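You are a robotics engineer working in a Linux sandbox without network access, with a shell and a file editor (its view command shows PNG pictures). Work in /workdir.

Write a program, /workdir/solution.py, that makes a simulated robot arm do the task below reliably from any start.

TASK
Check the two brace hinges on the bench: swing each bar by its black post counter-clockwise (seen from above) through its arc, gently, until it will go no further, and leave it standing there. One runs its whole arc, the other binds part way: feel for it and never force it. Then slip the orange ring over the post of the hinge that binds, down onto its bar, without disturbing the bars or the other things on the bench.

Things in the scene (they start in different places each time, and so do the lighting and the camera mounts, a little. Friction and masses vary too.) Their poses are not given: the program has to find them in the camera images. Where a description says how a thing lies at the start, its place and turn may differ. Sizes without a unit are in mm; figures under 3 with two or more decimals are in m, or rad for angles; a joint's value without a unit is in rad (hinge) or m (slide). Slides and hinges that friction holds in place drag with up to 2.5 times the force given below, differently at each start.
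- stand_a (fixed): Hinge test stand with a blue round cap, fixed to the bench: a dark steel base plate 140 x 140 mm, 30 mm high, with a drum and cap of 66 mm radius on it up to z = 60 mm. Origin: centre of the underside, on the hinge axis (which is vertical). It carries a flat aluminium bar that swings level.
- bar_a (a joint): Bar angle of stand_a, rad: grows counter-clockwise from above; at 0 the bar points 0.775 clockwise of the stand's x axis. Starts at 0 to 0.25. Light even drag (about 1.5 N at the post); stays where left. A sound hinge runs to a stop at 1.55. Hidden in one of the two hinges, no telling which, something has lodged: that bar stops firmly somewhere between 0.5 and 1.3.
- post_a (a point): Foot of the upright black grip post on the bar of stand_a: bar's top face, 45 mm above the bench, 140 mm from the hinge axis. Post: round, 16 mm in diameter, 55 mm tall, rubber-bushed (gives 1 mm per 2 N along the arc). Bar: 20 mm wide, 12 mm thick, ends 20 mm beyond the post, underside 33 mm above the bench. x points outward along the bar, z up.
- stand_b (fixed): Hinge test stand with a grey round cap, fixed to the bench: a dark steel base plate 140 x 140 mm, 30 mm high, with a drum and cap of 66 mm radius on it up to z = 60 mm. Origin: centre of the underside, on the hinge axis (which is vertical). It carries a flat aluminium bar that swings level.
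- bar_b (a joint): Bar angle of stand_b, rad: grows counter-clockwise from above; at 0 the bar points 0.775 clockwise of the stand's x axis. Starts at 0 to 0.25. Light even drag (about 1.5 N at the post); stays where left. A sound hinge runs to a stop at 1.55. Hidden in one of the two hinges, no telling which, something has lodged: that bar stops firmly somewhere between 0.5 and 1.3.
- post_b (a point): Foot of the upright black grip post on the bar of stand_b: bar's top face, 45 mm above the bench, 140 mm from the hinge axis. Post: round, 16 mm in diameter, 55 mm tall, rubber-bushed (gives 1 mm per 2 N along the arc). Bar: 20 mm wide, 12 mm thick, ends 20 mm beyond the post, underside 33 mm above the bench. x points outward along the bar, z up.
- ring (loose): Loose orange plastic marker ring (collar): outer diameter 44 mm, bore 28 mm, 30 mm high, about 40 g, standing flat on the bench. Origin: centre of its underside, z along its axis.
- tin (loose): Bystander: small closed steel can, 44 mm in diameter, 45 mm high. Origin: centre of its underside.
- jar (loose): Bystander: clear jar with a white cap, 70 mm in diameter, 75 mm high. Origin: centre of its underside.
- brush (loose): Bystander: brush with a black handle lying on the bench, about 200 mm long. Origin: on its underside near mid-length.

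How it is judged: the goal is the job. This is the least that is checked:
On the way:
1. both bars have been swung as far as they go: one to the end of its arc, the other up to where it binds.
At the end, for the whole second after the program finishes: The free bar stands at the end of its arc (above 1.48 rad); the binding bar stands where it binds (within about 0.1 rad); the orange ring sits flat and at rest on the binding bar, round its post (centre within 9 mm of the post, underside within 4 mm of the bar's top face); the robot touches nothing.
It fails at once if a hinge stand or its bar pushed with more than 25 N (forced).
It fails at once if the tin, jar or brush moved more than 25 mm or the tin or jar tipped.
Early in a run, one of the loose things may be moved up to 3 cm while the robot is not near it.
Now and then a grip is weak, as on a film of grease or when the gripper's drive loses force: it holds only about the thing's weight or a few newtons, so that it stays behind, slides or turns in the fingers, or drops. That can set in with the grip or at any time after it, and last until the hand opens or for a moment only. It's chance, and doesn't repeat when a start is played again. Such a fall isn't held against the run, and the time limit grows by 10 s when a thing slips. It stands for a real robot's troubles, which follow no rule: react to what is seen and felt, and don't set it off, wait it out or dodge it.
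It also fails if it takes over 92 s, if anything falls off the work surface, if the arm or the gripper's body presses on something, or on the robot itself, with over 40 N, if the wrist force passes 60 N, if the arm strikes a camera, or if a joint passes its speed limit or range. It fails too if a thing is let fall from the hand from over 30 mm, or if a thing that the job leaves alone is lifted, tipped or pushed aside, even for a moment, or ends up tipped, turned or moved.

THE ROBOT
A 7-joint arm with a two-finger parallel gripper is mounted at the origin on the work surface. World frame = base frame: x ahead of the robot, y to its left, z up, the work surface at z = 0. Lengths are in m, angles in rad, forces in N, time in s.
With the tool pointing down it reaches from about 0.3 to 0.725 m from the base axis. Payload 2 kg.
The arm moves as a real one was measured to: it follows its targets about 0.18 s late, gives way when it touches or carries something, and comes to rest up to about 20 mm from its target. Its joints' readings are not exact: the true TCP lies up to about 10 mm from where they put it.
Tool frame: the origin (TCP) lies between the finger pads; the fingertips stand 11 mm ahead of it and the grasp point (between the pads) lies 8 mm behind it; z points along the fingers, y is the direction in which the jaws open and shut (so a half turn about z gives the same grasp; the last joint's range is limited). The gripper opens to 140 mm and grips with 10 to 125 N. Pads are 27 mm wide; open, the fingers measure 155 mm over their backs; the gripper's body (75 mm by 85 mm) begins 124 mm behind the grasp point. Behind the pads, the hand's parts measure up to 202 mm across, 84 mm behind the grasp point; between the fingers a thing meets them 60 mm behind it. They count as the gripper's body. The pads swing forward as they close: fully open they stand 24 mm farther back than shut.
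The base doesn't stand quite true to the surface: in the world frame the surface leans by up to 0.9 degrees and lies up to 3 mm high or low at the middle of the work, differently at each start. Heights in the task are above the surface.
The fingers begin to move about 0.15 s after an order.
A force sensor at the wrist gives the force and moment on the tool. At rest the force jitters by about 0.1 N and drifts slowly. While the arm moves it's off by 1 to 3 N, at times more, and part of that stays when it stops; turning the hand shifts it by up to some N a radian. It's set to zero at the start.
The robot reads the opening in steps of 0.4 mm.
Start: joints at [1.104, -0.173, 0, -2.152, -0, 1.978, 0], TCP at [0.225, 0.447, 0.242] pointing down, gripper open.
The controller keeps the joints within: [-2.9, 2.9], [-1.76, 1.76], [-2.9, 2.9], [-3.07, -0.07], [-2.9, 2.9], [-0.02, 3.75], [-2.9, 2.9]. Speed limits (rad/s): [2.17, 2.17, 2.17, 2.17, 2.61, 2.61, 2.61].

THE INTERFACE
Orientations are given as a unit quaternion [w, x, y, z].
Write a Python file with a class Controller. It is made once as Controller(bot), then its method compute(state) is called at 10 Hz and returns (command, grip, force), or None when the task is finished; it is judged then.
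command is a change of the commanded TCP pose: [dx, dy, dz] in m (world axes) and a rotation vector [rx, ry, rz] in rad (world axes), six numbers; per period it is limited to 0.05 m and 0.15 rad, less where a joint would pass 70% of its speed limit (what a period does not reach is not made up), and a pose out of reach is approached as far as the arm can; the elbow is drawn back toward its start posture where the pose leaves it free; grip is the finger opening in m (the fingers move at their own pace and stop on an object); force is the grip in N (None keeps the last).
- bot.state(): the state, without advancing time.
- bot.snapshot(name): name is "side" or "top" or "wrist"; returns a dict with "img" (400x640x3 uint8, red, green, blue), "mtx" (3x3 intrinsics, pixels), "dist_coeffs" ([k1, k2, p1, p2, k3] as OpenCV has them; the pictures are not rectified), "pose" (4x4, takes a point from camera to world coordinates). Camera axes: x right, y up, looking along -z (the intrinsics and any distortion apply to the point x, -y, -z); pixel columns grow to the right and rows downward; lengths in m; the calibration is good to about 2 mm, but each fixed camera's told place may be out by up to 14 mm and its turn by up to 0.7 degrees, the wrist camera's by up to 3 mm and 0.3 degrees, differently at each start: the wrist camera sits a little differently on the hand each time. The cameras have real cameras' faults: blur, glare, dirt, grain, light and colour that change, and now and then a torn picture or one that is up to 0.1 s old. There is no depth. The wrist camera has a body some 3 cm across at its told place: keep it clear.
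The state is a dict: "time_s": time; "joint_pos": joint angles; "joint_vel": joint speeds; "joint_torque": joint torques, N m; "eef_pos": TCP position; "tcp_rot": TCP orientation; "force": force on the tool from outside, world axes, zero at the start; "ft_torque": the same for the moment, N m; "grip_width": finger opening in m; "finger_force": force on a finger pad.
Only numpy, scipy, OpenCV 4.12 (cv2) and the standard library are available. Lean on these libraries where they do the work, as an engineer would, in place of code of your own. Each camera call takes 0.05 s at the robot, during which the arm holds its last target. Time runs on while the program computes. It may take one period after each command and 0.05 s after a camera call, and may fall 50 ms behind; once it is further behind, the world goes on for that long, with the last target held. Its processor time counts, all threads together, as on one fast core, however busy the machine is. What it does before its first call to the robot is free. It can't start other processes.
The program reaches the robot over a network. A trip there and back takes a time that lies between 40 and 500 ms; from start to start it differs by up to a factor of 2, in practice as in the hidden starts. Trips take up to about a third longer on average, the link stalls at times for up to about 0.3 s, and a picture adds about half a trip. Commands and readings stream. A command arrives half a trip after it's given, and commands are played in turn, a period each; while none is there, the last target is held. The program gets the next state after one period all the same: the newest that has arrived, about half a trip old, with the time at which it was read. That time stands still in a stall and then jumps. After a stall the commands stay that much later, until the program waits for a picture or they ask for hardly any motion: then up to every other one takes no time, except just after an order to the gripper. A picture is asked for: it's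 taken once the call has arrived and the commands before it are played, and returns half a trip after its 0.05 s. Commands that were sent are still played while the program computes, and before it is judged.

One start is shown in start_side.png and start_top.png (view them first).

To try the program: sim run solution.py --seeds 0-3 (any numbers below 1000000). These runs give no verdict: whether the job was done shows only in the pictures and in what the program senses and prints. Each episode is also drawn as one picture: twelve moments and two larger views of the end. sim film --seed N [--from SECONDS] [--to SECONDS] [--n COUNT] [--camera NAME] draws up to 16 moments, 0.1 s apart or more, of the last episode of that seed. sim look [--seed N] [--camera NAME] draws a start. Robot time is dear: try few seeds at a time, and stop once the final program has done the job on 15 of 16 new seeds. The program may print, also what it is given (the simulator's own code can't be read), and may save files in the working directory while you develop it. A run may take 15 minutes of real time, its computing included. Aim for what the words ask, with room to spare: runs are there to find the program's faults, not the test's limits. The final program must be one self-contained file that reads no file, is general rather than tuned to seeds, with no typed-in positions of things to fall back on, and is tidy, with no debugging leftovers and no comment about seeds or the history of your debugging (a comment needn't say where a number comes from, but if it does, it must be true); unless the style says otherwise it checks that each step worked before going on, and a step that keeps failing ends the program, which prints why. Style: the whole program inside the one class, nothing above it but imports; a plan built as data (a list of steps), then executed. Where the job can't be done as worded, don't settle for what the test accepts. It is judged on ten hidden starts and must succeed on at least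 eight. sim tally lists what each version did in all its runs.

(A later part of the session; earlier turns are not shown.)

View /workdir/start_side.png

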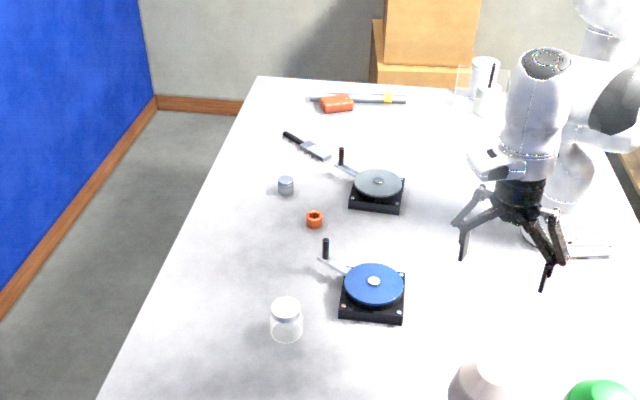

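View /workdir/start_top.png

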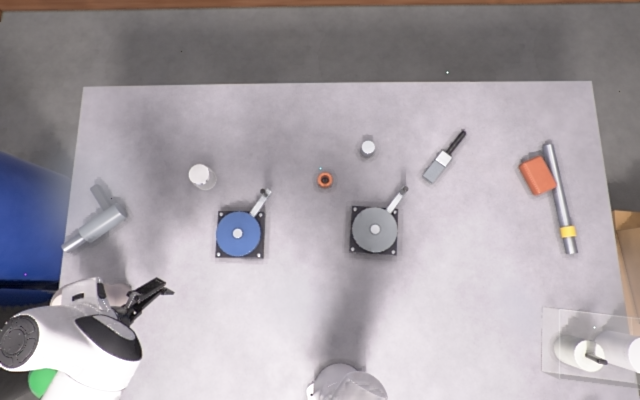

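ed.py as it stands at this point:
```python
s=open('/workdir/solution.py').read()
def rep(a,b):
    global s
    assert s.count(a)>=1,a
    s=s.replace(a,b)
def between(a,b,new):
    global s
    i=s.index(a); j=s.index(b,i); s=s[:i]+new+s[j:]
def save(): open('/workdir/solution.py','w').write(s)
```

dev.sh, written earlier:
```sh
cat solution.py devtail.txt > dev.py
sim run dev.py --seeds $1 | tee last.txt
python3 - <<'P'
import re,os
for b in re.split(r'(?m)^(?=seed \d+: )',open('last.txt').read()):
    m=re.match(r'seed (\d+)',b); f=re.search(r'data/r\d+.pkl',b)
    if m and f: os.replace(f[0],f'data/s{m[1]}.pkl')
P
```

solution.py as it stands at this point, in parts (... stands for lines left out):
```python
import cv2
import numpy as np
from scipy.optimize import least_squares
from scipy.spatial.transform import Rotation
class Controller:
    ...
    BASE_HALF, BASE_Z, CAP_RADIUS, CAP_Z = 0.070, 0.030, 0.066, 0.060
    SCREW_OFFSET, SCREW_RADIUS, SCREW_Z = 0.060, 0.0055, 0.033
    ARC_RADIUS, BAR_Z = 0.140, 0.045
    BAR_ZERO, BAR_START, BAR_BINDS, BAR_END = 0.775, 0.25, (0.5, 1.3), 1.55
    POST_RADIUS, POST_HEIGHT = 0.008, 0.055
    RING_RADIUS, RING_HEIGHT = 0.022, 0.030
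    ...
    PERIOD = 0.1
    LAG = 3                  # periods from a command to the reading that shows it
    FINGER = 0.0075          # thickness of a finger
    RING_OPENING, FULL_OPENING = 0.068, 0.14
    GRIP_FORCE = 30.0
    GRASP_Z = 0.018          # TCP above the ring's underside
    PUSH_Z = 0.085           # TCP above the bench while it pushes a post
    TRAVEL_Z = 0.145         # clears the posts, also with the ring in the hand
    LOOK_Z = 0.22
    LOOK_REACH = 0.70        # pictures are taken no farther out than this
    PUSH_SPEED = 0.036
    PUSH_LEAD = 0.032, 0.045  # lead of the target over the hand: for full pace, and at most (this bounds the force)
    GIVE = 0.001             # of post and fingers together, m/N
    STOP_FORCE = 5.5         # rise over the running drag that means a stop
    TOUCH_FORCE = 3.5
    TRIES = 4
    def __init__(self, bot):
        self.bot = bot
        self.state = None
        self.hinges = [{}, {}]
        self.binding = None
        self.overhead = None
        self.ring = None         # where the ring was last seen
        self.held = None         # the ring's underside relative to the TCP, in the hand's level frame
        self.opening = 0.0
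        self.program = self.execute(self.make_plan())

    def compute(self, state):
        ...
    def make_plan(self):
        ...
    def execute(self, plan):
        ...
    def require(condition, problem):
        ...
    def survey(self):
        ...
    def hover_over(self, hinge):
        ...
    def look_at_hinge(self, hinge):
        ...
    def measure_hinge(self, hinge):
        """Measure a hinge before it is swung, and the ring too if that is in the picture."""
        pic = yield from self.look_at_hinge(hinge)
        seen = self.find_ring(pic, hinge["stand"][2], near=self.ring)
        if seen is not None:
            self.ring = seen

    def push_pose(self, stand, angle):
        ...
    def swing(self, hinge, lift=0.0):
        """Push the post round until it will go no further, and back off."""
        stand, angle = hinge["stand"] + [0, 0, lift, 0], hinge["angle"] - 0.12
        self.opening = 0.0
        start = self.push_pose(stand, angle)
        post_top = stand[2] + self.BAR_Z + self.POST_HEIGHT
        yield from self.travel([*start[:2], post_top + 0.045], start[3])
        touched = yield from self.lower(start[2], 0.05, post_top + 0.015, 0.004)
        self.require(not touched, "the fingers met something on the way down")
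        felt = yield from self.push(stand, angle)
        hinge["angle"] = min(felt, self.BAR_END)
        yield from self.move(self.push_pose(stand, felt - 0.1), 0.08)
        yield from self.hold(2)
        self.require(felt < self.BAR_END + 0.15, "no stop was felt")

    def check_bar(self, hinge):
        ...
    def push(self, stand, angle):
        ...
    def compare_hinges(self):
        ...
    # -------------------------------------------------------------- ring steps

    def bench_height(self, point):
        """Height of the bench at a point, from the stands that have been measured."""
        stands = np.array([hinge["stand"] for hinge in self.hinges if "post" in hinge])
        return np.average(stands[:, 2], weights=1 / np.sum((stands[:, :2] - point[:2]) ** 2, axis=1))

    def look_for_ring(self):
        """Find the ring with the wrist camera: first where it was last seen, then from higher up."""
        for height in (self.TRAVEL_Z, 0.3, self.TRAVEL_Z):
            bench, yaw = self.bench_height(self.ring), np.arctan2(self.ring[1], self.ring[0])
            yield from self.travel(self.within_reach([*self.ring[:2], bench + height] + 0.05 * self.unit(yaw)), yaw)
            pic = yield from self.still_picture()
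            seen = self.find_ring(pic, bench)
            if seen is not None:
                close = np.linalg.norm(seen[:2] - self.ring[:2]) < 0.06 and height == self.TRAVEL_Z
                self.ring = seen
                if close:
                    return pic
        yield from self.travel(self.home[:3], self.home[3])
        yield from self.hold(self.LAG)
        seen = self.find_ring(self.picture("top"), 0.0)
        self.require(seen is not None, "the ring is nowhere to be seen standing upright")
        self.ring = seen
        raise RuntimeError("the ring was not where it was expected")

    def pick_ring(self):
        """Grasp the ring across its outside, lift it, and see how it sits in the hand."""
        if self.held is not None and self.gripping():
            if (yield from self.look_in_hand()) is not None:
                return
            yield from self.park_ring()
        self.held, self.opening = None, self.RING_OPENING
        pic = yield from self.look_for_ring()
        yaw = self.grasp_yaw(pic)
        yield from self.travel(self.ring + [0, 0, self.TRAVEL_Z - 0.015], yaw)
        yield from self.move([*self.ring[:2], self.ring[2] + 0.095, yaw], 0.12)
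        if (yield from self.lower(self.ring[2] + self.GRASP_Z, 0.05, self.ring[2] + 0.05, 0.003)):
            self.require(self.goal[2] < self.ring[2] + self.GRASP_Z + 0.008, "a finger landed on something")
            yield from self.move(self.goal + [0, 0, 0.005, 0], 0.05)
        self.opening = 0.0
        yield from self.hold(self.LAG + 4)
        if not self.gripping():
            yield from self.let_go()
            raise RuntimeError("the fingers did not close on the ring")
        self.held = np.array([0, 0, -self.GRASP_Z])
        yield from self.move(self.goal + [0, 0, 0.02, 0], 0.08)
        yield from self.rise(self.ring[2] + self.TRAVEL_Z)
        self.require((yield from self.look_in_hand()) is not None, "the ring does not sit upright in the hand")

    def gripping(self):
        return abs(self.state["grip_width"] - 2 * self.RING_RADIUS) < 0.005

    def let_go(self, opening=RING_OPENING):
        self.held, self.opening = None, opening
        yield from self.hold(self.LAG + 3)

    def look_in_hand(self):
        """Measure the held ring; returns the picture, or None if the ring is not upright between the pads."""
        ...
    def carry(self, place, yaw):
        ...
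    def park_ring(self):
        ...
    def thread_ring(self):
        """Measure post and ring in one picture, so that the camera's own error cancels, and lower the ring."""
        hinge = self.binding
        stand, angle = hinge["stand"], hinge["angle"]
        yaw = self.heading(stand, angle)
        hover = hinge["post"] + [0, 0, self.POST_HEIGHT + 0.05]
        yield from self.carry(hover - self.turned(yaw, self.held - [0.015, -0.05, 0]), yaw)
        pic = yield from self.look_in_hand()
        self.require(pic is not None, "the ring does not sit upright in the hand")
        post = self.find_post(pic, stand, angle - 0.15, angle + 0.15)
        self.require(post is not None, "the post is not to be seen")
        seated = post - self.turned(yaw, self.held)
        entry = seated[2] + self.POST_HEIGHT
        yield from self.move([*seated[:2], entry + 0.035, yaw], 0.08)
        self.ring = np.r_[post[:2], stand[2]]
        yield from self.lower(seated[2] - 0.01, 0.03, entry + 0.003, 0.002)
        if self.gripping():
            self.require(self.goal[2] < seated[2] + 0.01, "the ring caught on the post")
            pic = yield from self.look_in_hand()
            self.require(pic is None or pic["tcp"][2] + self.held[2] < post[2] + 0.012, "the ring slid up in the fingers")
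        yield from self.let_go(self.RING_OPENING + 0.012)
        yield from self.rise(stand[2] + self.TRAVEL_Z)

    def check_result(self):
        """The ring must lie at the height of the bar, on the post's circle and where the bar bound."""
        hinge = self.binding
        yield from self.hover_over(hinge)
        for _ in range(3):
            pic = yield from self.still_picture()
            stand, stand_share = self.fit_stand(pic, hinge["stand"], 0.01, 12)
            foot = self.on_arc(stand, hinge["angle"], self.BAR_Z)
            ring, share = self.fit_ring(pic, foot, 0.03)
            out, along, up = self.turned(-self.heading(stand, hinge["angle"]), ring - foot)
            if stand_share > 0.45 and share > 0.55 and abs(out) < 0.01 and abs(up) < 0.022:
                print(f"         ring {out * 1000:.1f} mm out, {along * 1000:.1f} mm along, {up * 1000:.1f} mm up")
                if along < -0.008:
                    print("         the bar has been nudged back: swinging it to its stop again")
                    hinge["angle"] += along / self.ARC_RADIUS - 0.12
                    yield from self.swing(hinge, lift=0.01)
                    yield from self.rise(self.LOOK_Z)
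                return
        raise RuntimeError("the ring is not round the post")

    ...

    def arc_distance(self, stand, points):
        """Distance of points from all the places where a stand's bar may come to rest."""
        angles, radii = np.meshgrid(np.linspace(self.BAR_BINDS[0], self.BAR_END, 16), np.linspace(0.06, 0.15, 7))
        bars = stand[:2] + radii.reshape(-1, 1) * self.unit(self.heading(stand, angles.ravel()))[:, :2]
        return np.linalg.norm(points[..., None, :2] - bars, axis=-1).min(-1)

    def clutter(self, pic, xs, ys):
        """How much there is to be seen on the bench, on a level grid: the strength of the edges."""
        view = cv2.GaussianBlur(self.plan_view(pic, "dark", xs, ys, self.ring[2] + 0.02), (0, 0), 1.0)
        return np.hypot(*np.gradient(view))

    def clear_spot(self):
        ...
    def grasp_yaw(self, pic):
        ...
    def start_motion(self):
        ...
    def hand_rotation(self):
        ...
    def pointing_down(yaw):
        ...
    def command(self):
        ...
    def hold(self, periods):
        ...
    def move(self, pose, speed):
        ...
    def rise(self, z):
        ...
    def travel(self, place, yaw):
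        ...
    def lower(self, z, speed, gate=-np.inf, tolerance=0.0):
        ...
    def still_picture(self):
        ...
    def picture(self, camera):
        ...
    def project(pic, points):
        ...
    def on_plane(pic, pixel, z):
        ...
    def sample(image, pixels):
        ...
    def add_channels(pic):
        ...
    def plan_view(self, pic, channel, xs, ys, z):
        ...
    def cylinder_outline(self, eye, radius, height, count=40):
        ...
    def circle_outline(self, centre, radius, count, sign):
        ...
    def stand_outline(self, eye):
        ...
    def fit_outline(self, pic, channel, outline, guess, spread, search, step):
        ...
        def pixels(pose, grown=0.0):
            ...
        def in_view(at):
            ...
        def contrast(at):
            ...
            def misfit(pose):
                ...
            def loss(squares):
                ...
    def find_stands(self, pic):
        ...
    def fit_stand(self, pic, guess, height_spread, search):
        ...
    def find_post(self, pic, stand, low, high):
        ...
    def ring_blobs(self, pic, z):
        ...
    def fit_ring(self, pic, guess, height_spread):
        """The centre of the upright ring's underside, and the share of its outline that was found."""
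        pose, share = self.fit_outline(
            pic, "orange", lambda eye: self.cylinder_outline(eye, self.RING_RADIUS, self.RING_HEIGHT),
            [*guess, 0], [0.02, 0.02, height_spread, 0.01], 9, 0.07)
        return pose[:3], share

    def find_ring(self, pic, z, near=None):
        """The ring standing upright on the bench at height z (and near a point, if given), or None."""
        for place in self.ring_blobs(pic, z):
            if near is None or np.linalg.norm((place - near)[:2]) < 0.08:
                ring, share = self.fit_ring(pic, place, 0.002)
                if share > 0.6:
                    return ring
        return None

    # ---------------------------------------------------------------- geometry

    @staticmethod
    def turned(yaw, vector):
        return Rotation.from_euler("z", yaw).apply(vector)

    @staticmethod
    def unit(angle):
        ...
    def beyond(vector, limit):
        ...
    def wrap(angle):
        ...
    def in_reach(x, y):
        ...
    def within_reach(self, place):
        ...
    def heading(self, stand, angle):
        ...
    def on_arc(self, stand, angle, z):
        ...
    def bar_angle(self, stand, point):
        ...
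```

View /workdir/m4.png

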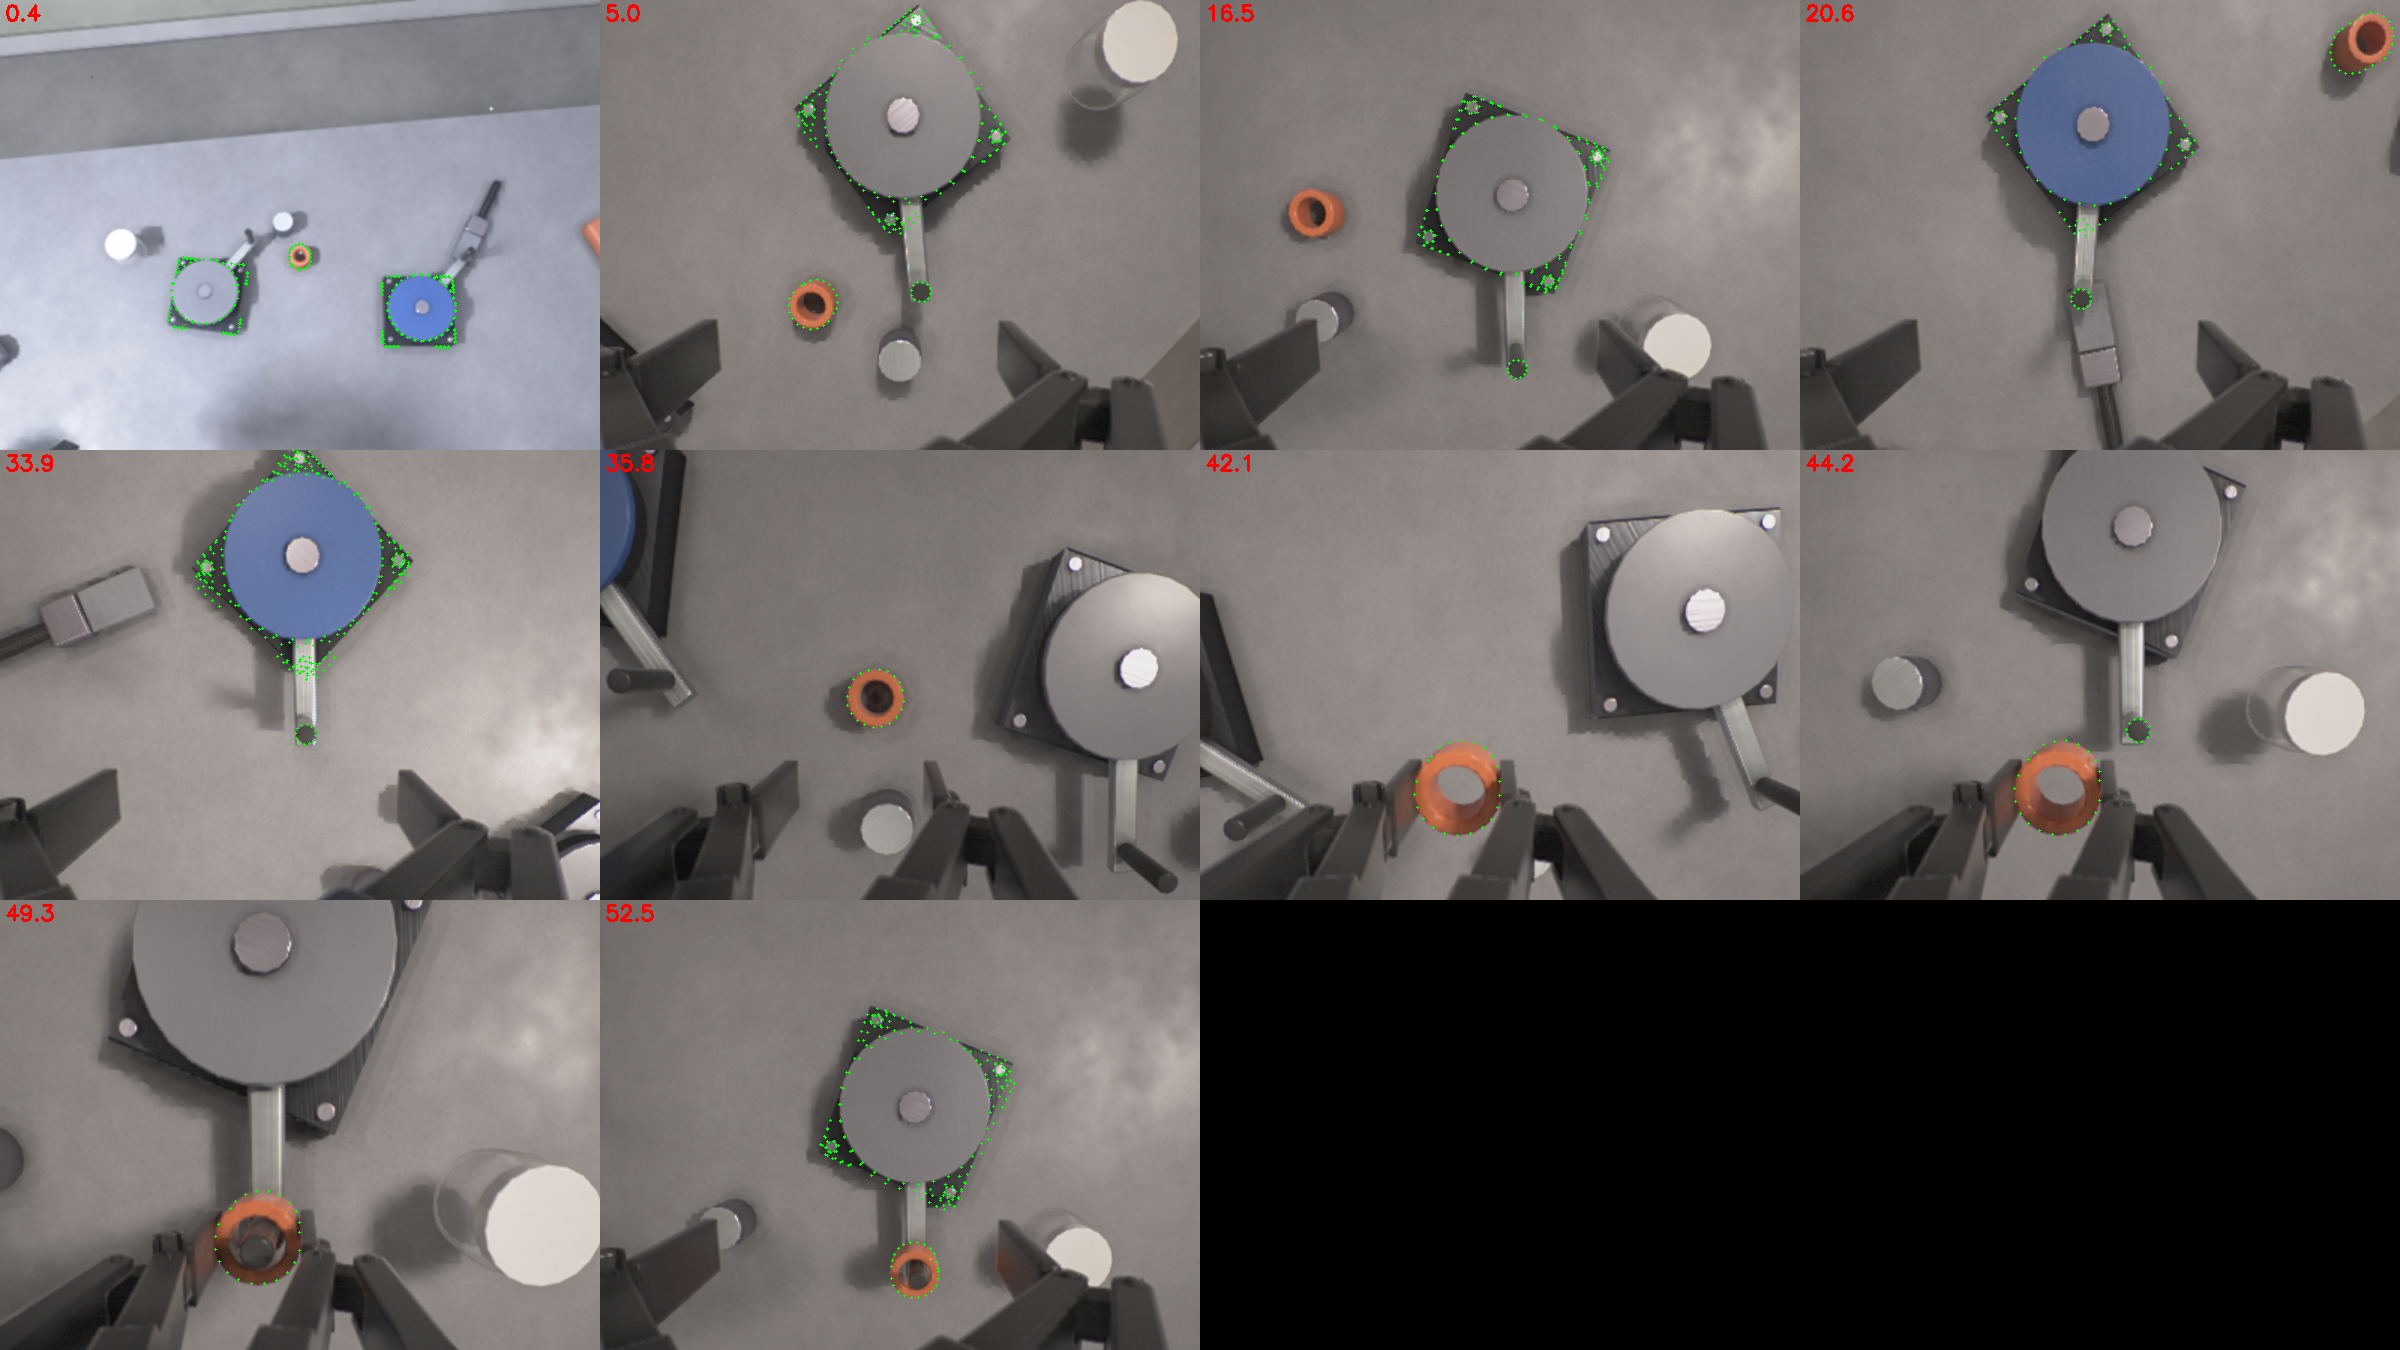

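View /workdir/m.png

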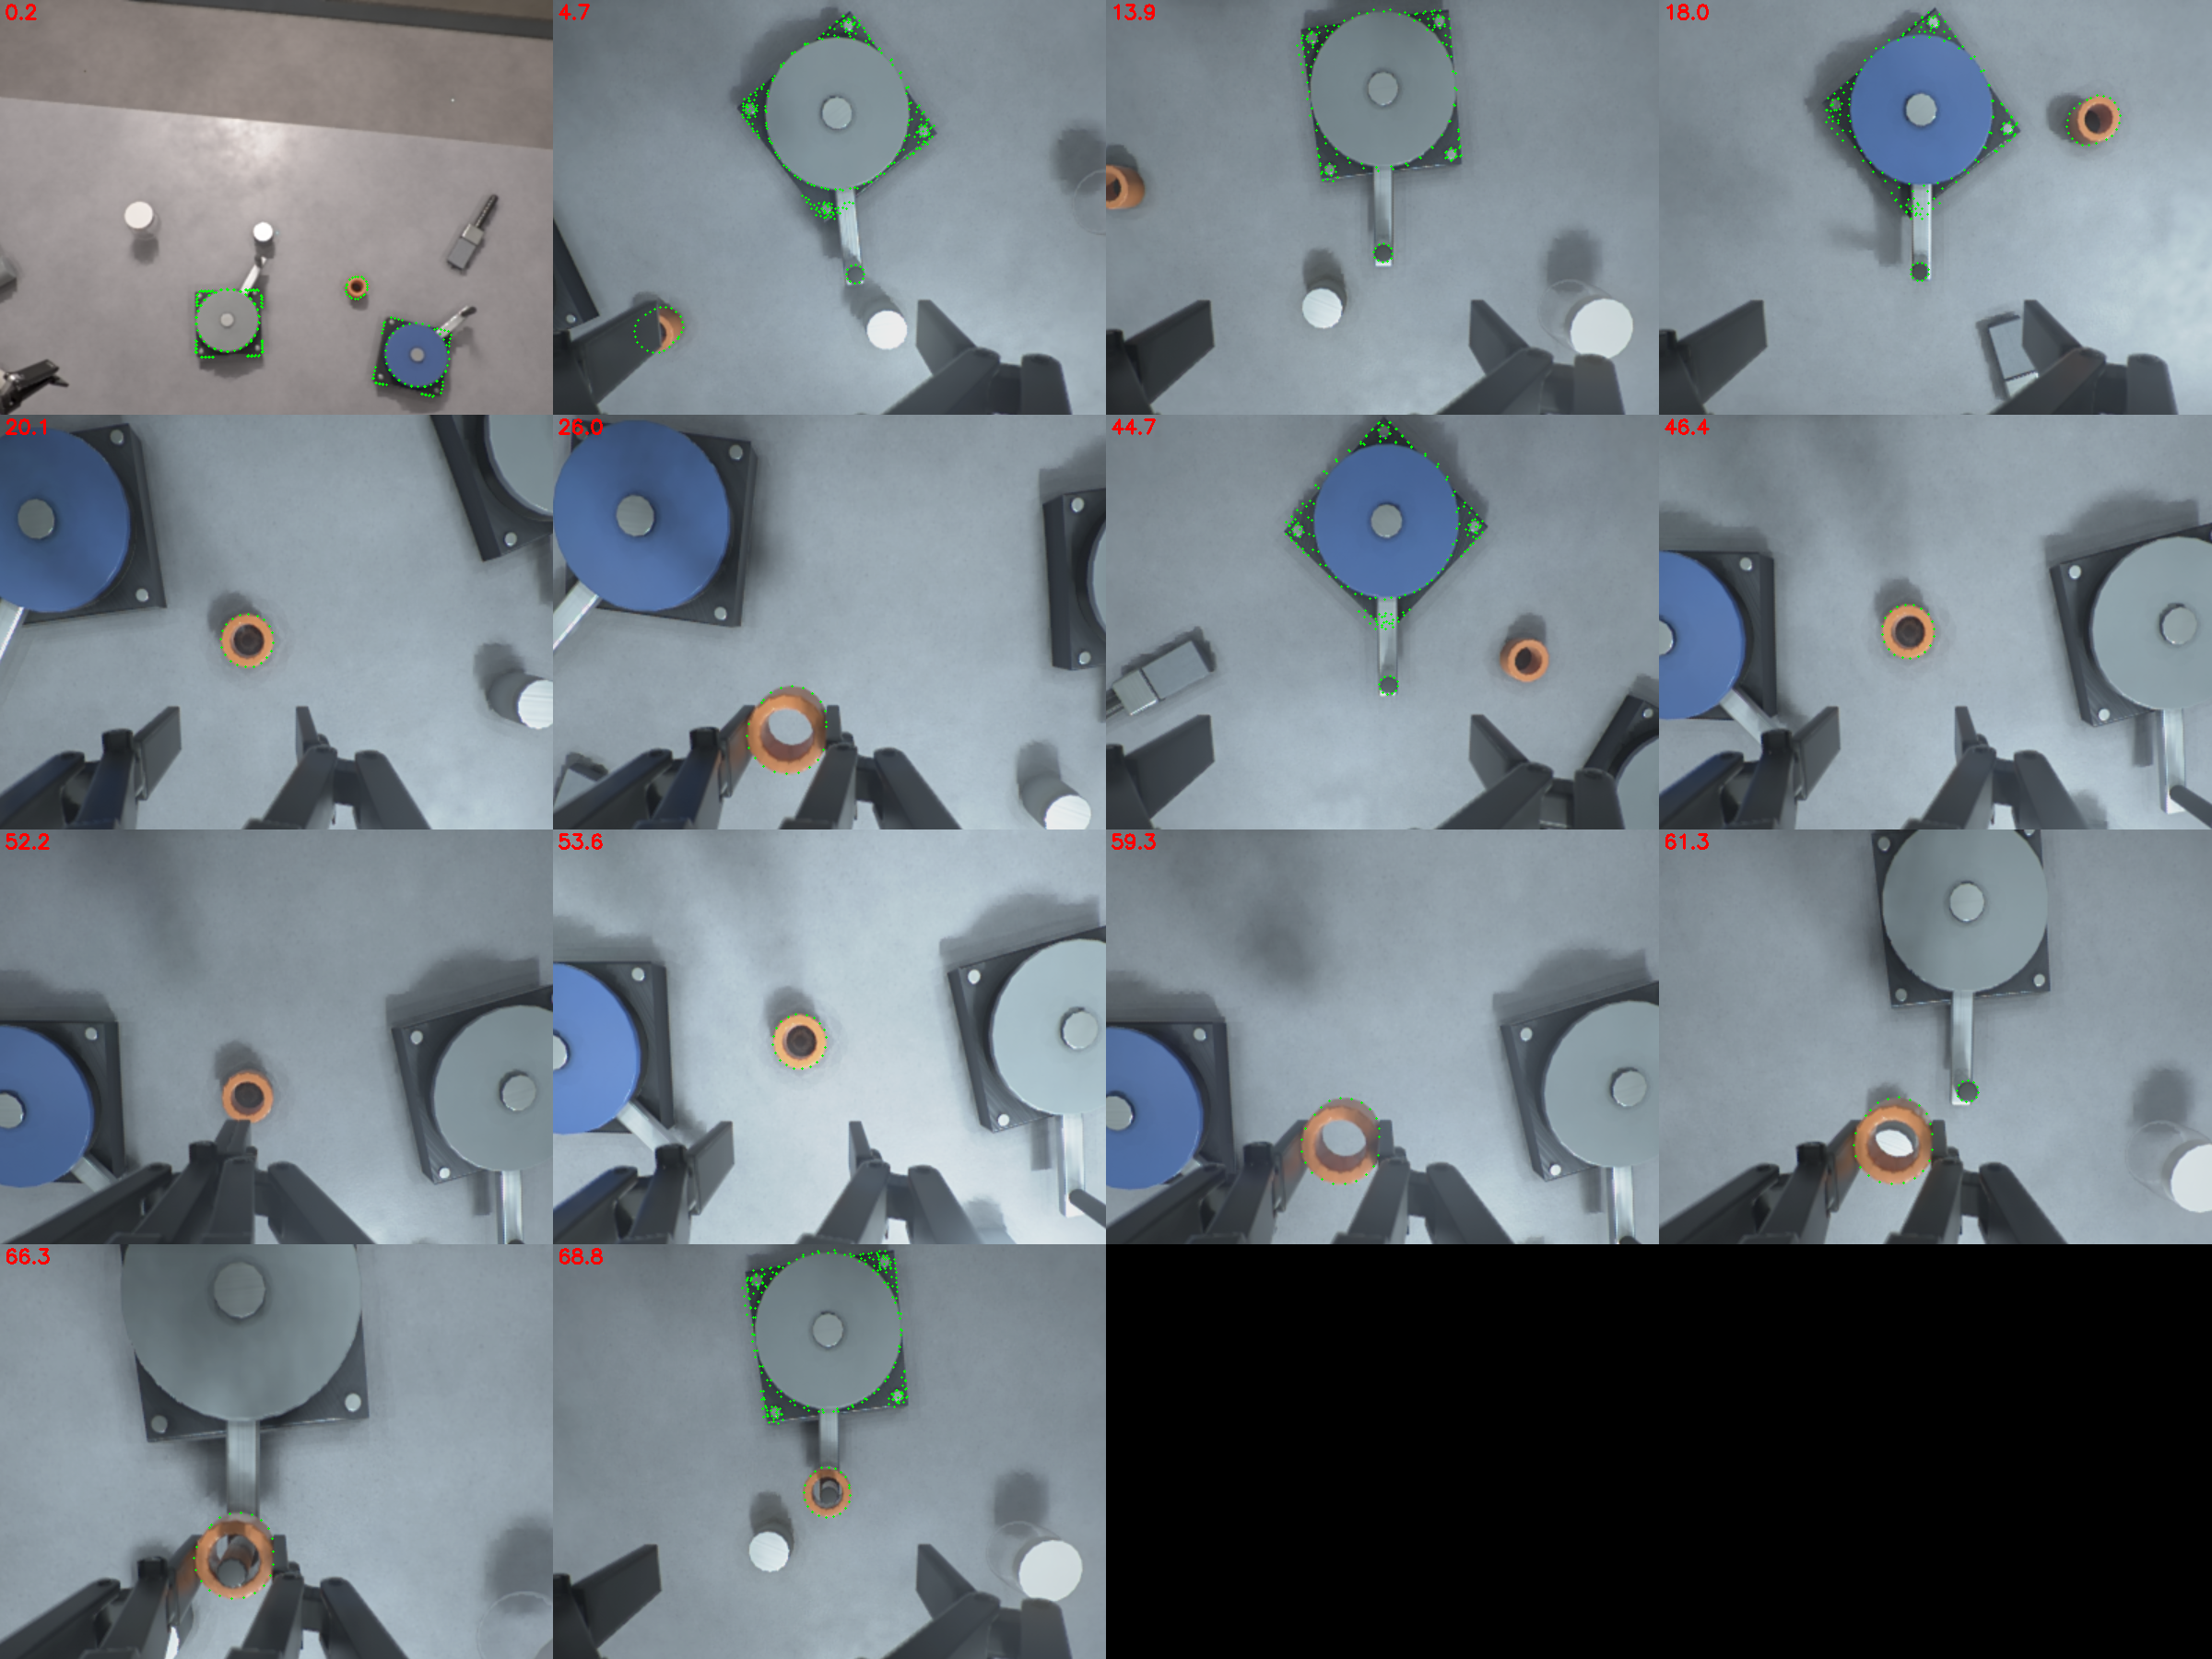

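```bash
cd /workdir; cat > bias.py <<'E'
import pickle,numpy as np,sys,cv2
from solution import Controller
np.set_printoptions(precision=1,suppress=True,linewidth=170)
c=Controller.__new__(Controller); ims=[]
for sd in sys.argv[1:]:
  log,pics=pickle.load(open(f'data/s{sd}.pkl','rb'))
  a,b,e=pics[-3:]
  for p in (a,b,e): c.add_channels(p)
  st0=max(e['fits'][:3],key=lambda f:f[3])[2]; post=a['fits'][-1][2][:3]; ring=b['fits'][-1][2][:3]
  yaw=np.arctan2(*(post-st0[:3])[1::-1])
  sa,s1=c.fit_stand(a,st0,.003,12); sb,s2=c.fit_stand(b,st0,.003,12)
  ol=c.circle_outline([0,0,.055],.008,24,1)
  pb,s3=c.fit_outline(b,'dark',lambda x:ol,[*post,0],[.01,.01,.0005,.01],6,.08)
  L=lambda v:c.turned(-yaw,v[:3])*1e3
  foot=st0[:3]+post-sa[:3]; rf,_=c.fit_ring(e,foot,.001)
  print(sd,'stand shift',L(sb-sa),round(s1,2),round(s2,2),'post shift',L(pb[:3]-post),round(s3,2),'ring-post seated',L(ring-pb[:3]),'final',L(rf-foot),'final stand',L(st0-sa))
  ims.append(np.vstack([cv2.resize(p['img'][int(y)-40:int(y)+40,int(x)-40:int(x)+40,::-1],None,fx=3,fy=3,interpolation=cv2.INTER_CUBIC) for p,(x,y) in((b,c.project(b,ring)),(e,c.project(e,rf)))]))
cv2.imwrite('m.png',np.hstack(ims))
E
python3 bias.py 0 3 4 5 7 8 9 10 11 13
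```

View /workdir/m.png

```text
0 stand shift [-2.7  2.1  5.7] 0.59 0.47 post shift [-1.5  1.5 -0. ] 0.79 ring-post seated [ 1.9 -1.7  2.6] final [ 3.3 -3.2 -0.2] final stand [ 1.6 -0.4  1.4]
3 stand shift [1.1 3.  5.2] 0.78 0.6 post shift [ 2.5  2.8 -0.1] 0.92 ring-post seated [-3.3 -2.9  1.3] final [-2.  -3.  -0.5] final stand [ 1.4 -1.4  1.7]
4 stand shift [1.2 3.2 1.9] 0.84 0.64 post shift [1.9 2.2 0. ] 0.62 ring-post seated [-0.7 -1.6  0.1] final [-0.3 -1.6 -0.1] final stand [ 0.2 -1.3 -1.3]
5 stand shift [-1.8  2.1  3.1] 0.77 0.61 post shift [-1.4  2.2  0. ] 0.54 ring-post seated [ 4.9 -2.5 -2.4] final [ 5.  -1.4 -0.5] final stand [2.1 0.1 2. ]
7 stand shift [-2.1  2.9  3.2] 0.86 0.58 post shift [-0.   1.3  0.1] 0.54 ring-post seated [ 0.9 -1.6  1.9] final [ 2.7 -2.8 -0.3] final stand [ 1.6 -0.7 -1.1]
8 stand shift [-2.1  2.4  3.6] 0.83 0.59 post shift [-1.   2.1  0.1] 0.58 ring-post seated [ 2.2 -2.6 -0.5] final [ 2.6 -2.7 -0.4] final stand [ 1.7 -0.3  0.1]
9 stand shift [-0.5  3.7 -1.8] 0.68 0.43 post shift [1.7 0.9 0. ] 0.42 ring-post seated [-2.  -0.6 -4.1] final [-1.5 -1.8 -0.4] final stand [ 0.4 -1.2 -0.3]
10 stand shift [ 0.4  4.  -2.2] 0.75 0.5 post shift [3.3 3.8 0. ] 0.42 ring-post seated [-2.6 -3.9 -3.9] final [-1.  -2.6 -0.5] final stand [ 1.4 -1.   1.1]
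11 stand shift [-1.4  1.9  2.9] 0.79 0.57 post shift [-0.3  1.7  0.1] 0.83 ring-post seated [-0.  -2.   1.3] final [ 0.1 -2.  -0.2] final stand [ 1.1 -1.3 -0.1]
13 stand shift [-0.4  3.5 -3. ] 0.75 0.47 post shift [0.7 2.9 0. ] 0.67 ring-post seated [-0.4 -3.1 -4.6] final [-0.7 -2.8 -0.5] final stand [ 1.2 -0.5 -0. ]
```

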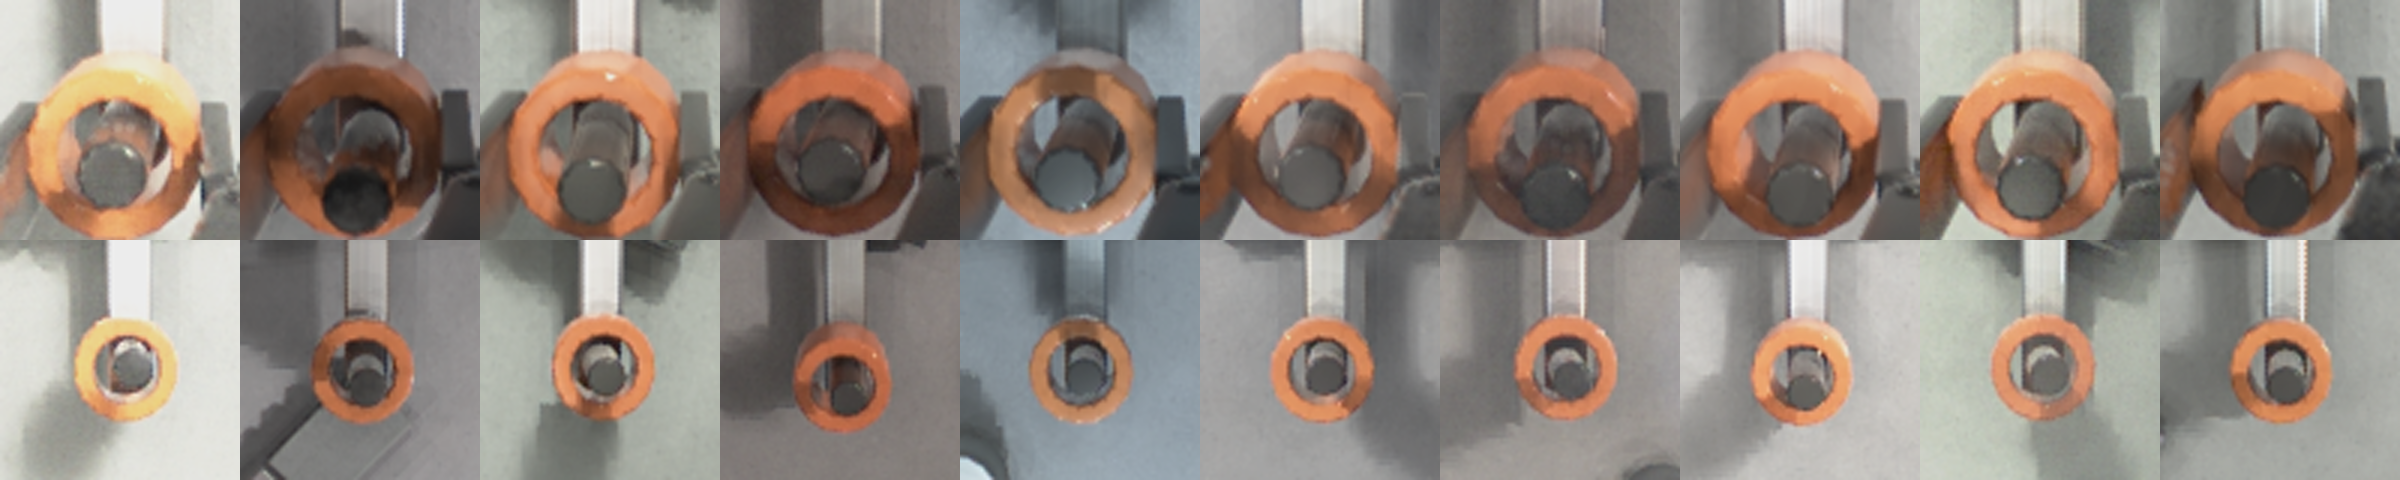

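```bash
cd /workdir; python3 - <<'E'
from ed import *
rep('''    GIVE =''','''    PLAY = 0.0025            # after a sideways move the hand stands this far short of its reading
    GIVE =''')
between("    def pick_ring","    def gripping",'''    def pick_ring(self):
        """Grasp the ring across its outside and lift it."""
        if self.held is not None and self.gripping():
            if (yield from self.look_in_hand()) is not None:
                return
            yield from self.park_ring()
        self.held, self.opening = None, self.RING_OPENING
        pic = yield from self.look_for_ring()
        yaw, z = self.grasp_yaw(pic), self.ring[2]
        yield from self.travel(self.ring + [0, 0, self.TRAVEL_Z - 0.015], yaw)
        yield from self.move([*self.ring[:2], z + 0.095, yaw], 0.12)
        if (yield from self.lower(z + self.GRASP_Z, 0.05, z + 0.05, 0.003)):
            self.require(self.goal[2] < z + self.GRASP_Z + 0.008, "a finger landed on something")
            yield from self.move(self.goal + [0, 0, 0.005, 0], 0.05)
        self.opening = 0.0
        yield from self.hold(self.LAG + 4)
        if self.gripping():
            yield from self.move(self.goal + [*self.way_out(), 0], 0.05)
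        if not self.gripping() or self.state["finger_force"] < self.GRIP_FORCE / 3:
            yield from self.let_go()
            raise RuntimeError("the fingers have no firm hold on the ring")
        self.held = np.array([0, 0, -self.GRASP_Z])
        yield from self.move(self.goal + [0, 0, 0.02, 0], 0.08)
        yield from self.rise(z + self.TRAVEL_Z)
        yield from self.hold(self.LAG)
        self.require(self.gripping(), "the ring slipped out of the fingers")

''')
between("    def look_for_ring","    def pick_ring",'''    def look_for_ring(self):
        """Find the ring with the wrist camera: where it was last seen, then from higher up, then from overhead."""
        height = self.TRAVEL_Z
        for _ in range(4):
            bench, yaw = self.bench_height(self.ring), np.arctan2(self.ring[1], self.ring[0])
            over = np.r_[self.ring[:2], self.ring[2] + height]
            yield from self.travel(self.within_reach(over + 0.05 * self.unit(yaw)), yaw)
            pic = yield from self.still_picture()
            seen = self.find_ring(pic, bench)
            if seen is not None:
                close = np.linalg.norm(seen - self.ring) < 0.08 and height == self.TRAVEL_Z
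                self.ring, height = seen, self.TRAVEL_Z
                if close:
                    return pic
            elif height == self.TRAVEL_Z:
                height = 0.28
            else:
                yield from self.travel(self.home[:3], self.home[3])
                yield from self.hold(self.LAG)
                seen = self.find_ring(self.picture("top"), 0.0)
                self.require(seen is not None, "the ring is nowhere to be seen standing upright")
                self.ring, height = seen, self.TRAVEL_Z
        raise RuntimeError("the ring cannot be measured from close by")

''')
between("    def find_ring","    # ---------------------------------------------------------------- geometry",'''    def find_ring(self, pic, bench):
        """The ring standing upright on the bench or, after a fall, on the cap of a stand; or None."""
        caps = [hinge["stand"] for hinge in self.hinges if "post" in hinge]
        places = self.ring_blobs(pic, bench)[:3]
        places += [place for place in self.ring_blobs(pic, bench + self.CAP_Z)[:3]
                   if any(np.linalg.norm((place - cap)[:2]) < self.CAP_RADIUS for cap in caps)]
        ring, share = max((self.fit_ring(pic, place, 0.002) for place in places), key=lambda fit: fit[1],
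                          default=(None, 0.0))
        return ring if share > 0.65 else None

''')
rep('''        seen = self.find_ring(pic, hinge["stand"][2], near=self.ring)
        if seen is not None:
''','''        seen = self.find_ring(pic, hinge["stand"][2])
        if seen is not None and np.linalg.norm(seen - self.ring) < 0.08:
''')
rep('''        seated = post - self.turned(yaw, self.held)
''','''        aim = [(0.0, 0.0025, -0.0025)[self.catches % 3], self.PLAY, 0]
        seated = post + self.turned(yaw, aim - self.held)
''')
rep('''            self.require(self.goal[2] < seated[2] + 0.01, "the ring caught on the post")
''','''            caught = self.goal[2] > seated[2] + 0.012
            self.catches += caught
            self.require(not caught, "the ring caught on the post")
''')
rep('''        self.opening = 0.0
        self.program''','''        self.catches = 0         # times the ring has caught on the post; each shifts the aim a little
        self.opening = 0.0
        self.program''')
rep('''            ring, share = self.fit_ring(pic, foot, 0.03)
            out, along, up = self.turned(-self.heading(stand, hinge["angle"]), ring - foot)
            if stand_share > 0.45 and share > 0.55 and abs(out) < 0.01 and abs(up) < 0.022:
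                print(f"         ring {out * 1000:.1f} mm out, {along * 1000:.1f} mm along, {up * 1000:.1f} mm up")
                if along < -0.008:
''','''            ring, share = self.fit_ring(pic, foot, 0.001)
            up = self.fit_ring(pic, foot, 0.03)[0][2] - foot[2]      # from its apparent size
            out, along, _ = self.turned(-self.heading(stand, hinge["angle"]), ring - foot)
            if stand_share > 0.45 and share > 0.5 and abs(out) < 0.012 and abs(up) < 0.025:
                print(f"         ring on the bar, {out * 1000:.1f} mm out and {along * 1000:.1f} mm along from the post")
                if along < -0.0075:
''')
rep('''    def clutter(''','''    def way_out(self):
        """The sideways shift that takes the ring out from under any bar, so that it can be lifted."""
        bars = np.array([hinge["stand"][:3] + radius * self.unit(self.heading(hinge["stand"], hinge["angle"]))
                         for hinge in self.hinges for radius in np.arange(0.08, 0.152, 0.005)])
        away = min((self.ring - bars) * [1, 1, 0], key=np.linalg.norm)
        distance = np.linalg.norm(away)
        return away * max(0.042 / (distance + 1e-6) - 1, 0.0)

    def clutter(''')
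save()
E
cat > droptail.txt <<'E'

Dev = Controller
class Controller(Dev):
    n=0; when=None
    def compute(self, st):
        r=Dev.compute(self,st)
        if r is not None and self.binding is not None and self.held is not None and self.n>=0:
            if self.when is None: self.when=WHEN[int(abs(self.hinges[0]['overhead'][0])*1e5)%len(WHEN)]
            self.n+=1
        if self.when and self.when<=self.n:
            if self.n==self.when: print('DROP',self.when,st['time_s'],st['eef_pos'])
            self.k=getattr(self,'k',0)+1
            if self.k>=3: self.n=-1
            return r[0],0.05,r[2]
        return r
E
sed 's/cat solution.py devtail.txt > dev.py/(cat solution.py devtail.txt; echo "WHEN=$2"; cat droptail.txt) > dev.py/' dev.sh > drop.sh
bash drop.sh 20-25 "[20,23,26,34,42,48]" | grep -v -E "s  (survey|measure|check the (near|far)|tell|swing)|data/r"
```

```text
seed 20: ran (6.32 s, 0.47 s of it while the program computed)
  peaks (forces smoothed over 0.04 s; joint_speed as a share of its limit): {'wrist_N': 2.47, 'joint_speed': 0.23}
  printed:
    Traceback (most recent call last):
      File "/workdir/dev.py", line 772, in compute
        try: r=Base.compute(self,st)
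               ~~~~~~~~~~~~^^^^^^^^^
      File "/workdir/dev.py", line 56, in compute
        return next(self.program, None)
      File "/workdir/dev.py", line 89, in execute
        yield from step["do"](*step.get("args", []))
      File "/workdir/dev.py", line 144, in measure_hinge
        seen = self.find_ring(pic, hinge["stand"][2])
      File "/workdir/dev.py", line 713, in find_ring
        if any(np.linalg.norm((place - cap)[:2]) < self.CAP_RADIUS for cap in caps)]
           ~~~^^^^^^^^^^^^^^^^^^^^^^^^^^^^^^^^^^^^^^^^^^^^^^^^^^^^^^^^^^^^^^^^^^^^^
      File "/workdir/dev.py", line 713, in <genexpr>
        if any(np.linalg.norm((place - cap)[:2]) < self.CAP_RADIUS for cap in caps)]
                               ~~~~~~^~~~~
    ValueError: operands could not be broadcast together with shapes (3,) (4,) 
    
seed 21: ran (6.32 s, 0.47 s of it while the program computed)
  peaks (forces smoothed over 0.04 s; joint_speed as a share of its limit): {'wrist_N': 0.98, 'joint_speed': 0.26}
  printed:
    Traceback (most recent call last):
      File "/workdir/dev.py", line 772, in compute
        try: r=Base.compute(self,st)
               ~~~~~~~~~~~~^^^^^^^^^
      File "/workdir/dev.py", line 56, in compute
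        return next(self.program, None)
      File "/workdir/dev.py", line 89, in execute
        yield from step["do"](*step.get("args", []))
      File "/workdir/dev.py", line 144, in measure_hinge
        seen = self.find_ring(pic, hinge["stand"][2])
      File "/workdir/dev.py", line 713, in find_ring
        if any(np.linalg.norm((place - cap)[:2]) < self.CAP_RADIUS for cap in caps)]
           ~~~^^^^^^^^^^^^^^^^^^^^^^^^^^^^^^^^^^^^^^^^^^^^^^^^^^^^^^^^^^^^^^^^^^^^^
      File "/workdir/dev.py", line 713, in <genexpr>
        if any(np.linalg.norm((place - cap)[:2]) < self.CAP_RADIUS for cap in caps)]
                               ~~~~~~^~~~~
    ValueError: operands could not be broadcast together with shapes (3,) (4,) 
    
seed 22: ran (5.87 s, 0.46 s of it while the program computed)
  peaks (forces smoothed over 0.04 s; joint_speed as a share of its limit): {'wrist_N': 1.25, 'joint_speed': 0.23}
  printed:
    Traceback (most recent call last):
      File "/workdir/dev.py", line 772, in compute
        try: r=Base.compute(self,st)
               ~~~~~~~~~~~~^^^^^^^^^
      File "/workdir/dev.py", line 56, in compute
        return next(self.program, None)
      File "/workdir/dev.py", line 89, in execute
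        yield from step["do"](*step.get("args", []))
      File "/workdir/dev.py", line 144, in measure_hinge
        seen = self.find_ring(pic, hinge["stand"][2])
      File "/workdir/dev.py", line 713, in find_ring
        if any(np.linalg.norm((place - cap)[:2]) < self.CAP_RADIUS for cap in caps)]
           ~~~^^^^^^^^^^^^^^^^^^^^^^^^^^^^^^^^^^^^^^^^^^^^^^^^^^^^^^^^^^^^^^^^^^^^^
      File "/workdir/dev.py", line 713, in <genexpr>
        if any(np.linalg.norm((place - cap)[:2]) < self.CAP_RADIUS for cap in caps)]
                               ~~~~~~^~~~~
    ValueError: operands could not be broadcast together with shapes (3,) (4,) 
    
seed 23: ran (23.55 s, 0.63 s of it while the program computed)
  peaks (forces smoothed over 0.04 s; joint_speed as a share of its limit): {'wrist_N': 11.36, 'joint_speed': 0.25}
  printed:
             stop felt at 1.55 rad, bar seen at 1.57 rad
    Traceback (most recent call last):
      File "/workdir/dev.py", line 772, in compute
        try: r=Base.compute(self,st)
               ~~~~~~~~~~~~^^^^^^^^^
      File "/workdir/dev.py", line 56, in compute
        return next(self.program, None)
      File "/workdir/dev.py", line 89, in execute
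        yield from step["do"](*step.get("args", []))
      File "/workdir/dev.py", line 144, in measure_hinge
        seen = self.find_ring(pic, hinge["stand"][2])
      File "/workdir/dev.py", line 713, in find_ring
        if any(np.linalg.norm((place - cap)[:2]) < self.CAP_RADIUS for cap in caps)]
           ~~~^^^^^^^^^^^^^^^^^^^^^^^^^^^^^^^^^^^^^^^^^^^^^^^^^^^^^^^^^^^^^^^^^^^^^
      File "/workdir/dev.py", line 713, in <genexpr>
        if any(np.linalg.norm((place - cap)[:2]) < self.CAP_RADIUS for cap in caps)]
                               ~~~~~~^~~~~
    ValueError: operands could not be broadcast together with shapes (3,) (4,) 
    
seed 24: ran (6.23 s, 0.48 s of it while the program computed)
  peaks (forces smoothed over 0.04 s; joint_speed as a share of its limit): {'wrist_N': 0.85, 'joint_speed': 0.28}
  printed:
    Traceback (most recent call last):
      File "/workdir/dev.py", line 772, in compute
        try: r=Base.compute(self,st)
               ~~~~~~~~~~~~^^^^^^^^^
      File "/workdir/dev.py", line 56, in compute
        return next(self.program, None)
      File "/workdir/dev.py", line 89, in execute
        yield from step["do"](*step.get("args", []))
      File "/workdir/dev.py", line 144, in measure_hinge
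        seen = self.find_ring(pic, hinge["stand"][2])
      File "/workdir/dev.py", line 713, in find_ring
        if any(np.linalg.norm((place - cap)[:2]) < self.CAP_RADIUS for cap in caps)]
           ~~~^^^^^^^^^^^^^^^^^^^^^^^^^^^^^^^^^^^^^^^^^^^^^^^^^^^^^^^^^^^^^^^^^^^^^
      File "/workdir/dev.py", line 713, in <genexpr>
        if any(np.linalg.norm((place - cap)[:2]) < self.CAP_RADIUS for cap in caps)]
                               ~~~~~~^~~~~
    ValueError: operands could not be broadcast together with shapes (3,) (4,) 
    
seed 25: ran (6.23 s, 0.46 s of it while the program computed)
  peaks (forces smoothed over 0.04 s; joint_speed as a share of its limit): {'wrist_N': 1.02, 'joint_speed': 0.25}
  printed:
    Traceback (most recent call last):
      File "/workdir/dev.py", line 772, in compute
        try: r=Base.compute(self,st)
               ~~~~~~~~~~~~^^^^^^^^^
      File "/workdir/dev.py", line 56, in compute
        return next(self.program, None)
      File "/workdir/dev.py", line 89, in execute
        yield from step["do"](*step.get("args", []))
      File "/workdir/dev.py", line 144, in measure_hinge
        seen = self.find_ring(pic, hinge["stand"][2])
      File "/workdir/dev.py", line 713, in find_ring
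        if any(np.linalg.norm((place - cap)[:2]) < self.CAP_RADIUS for cap in caps)]
           ~~~^^^^^^^^^^^^^^^^^^^^^^^^^^^^^^^^^^^^^^^^^^^^^^^^^^^^^^^^^^^^^^^^^^^^^
      File "/workdir/dev.py", line 713, in <genexpr>
        if any(np.linalg.norm((place - cap)[:2]) < self.CAP_RADIUS for cap in caps)]
                               ~~~~~~^~~~~
    ValueError: operands could not be broadcast together with shapes (3,) (4,) 
    
seed 20 drawn, picture: /workdir/pics/film_32_20.png
seed 21 drawn, picture: /workdir/pics/film_32_21.png
seed 22 drawn, picture: /workdir/pics/film_32_22.png
seed 23 drawn, picture: /workdir/pics/film_32_23.png
seed 24 drawn, picture: /workdir/pics/film_32_24.png
seed 25 drawn, picture: /workdir/pics/film_32_25.png
6 run
```

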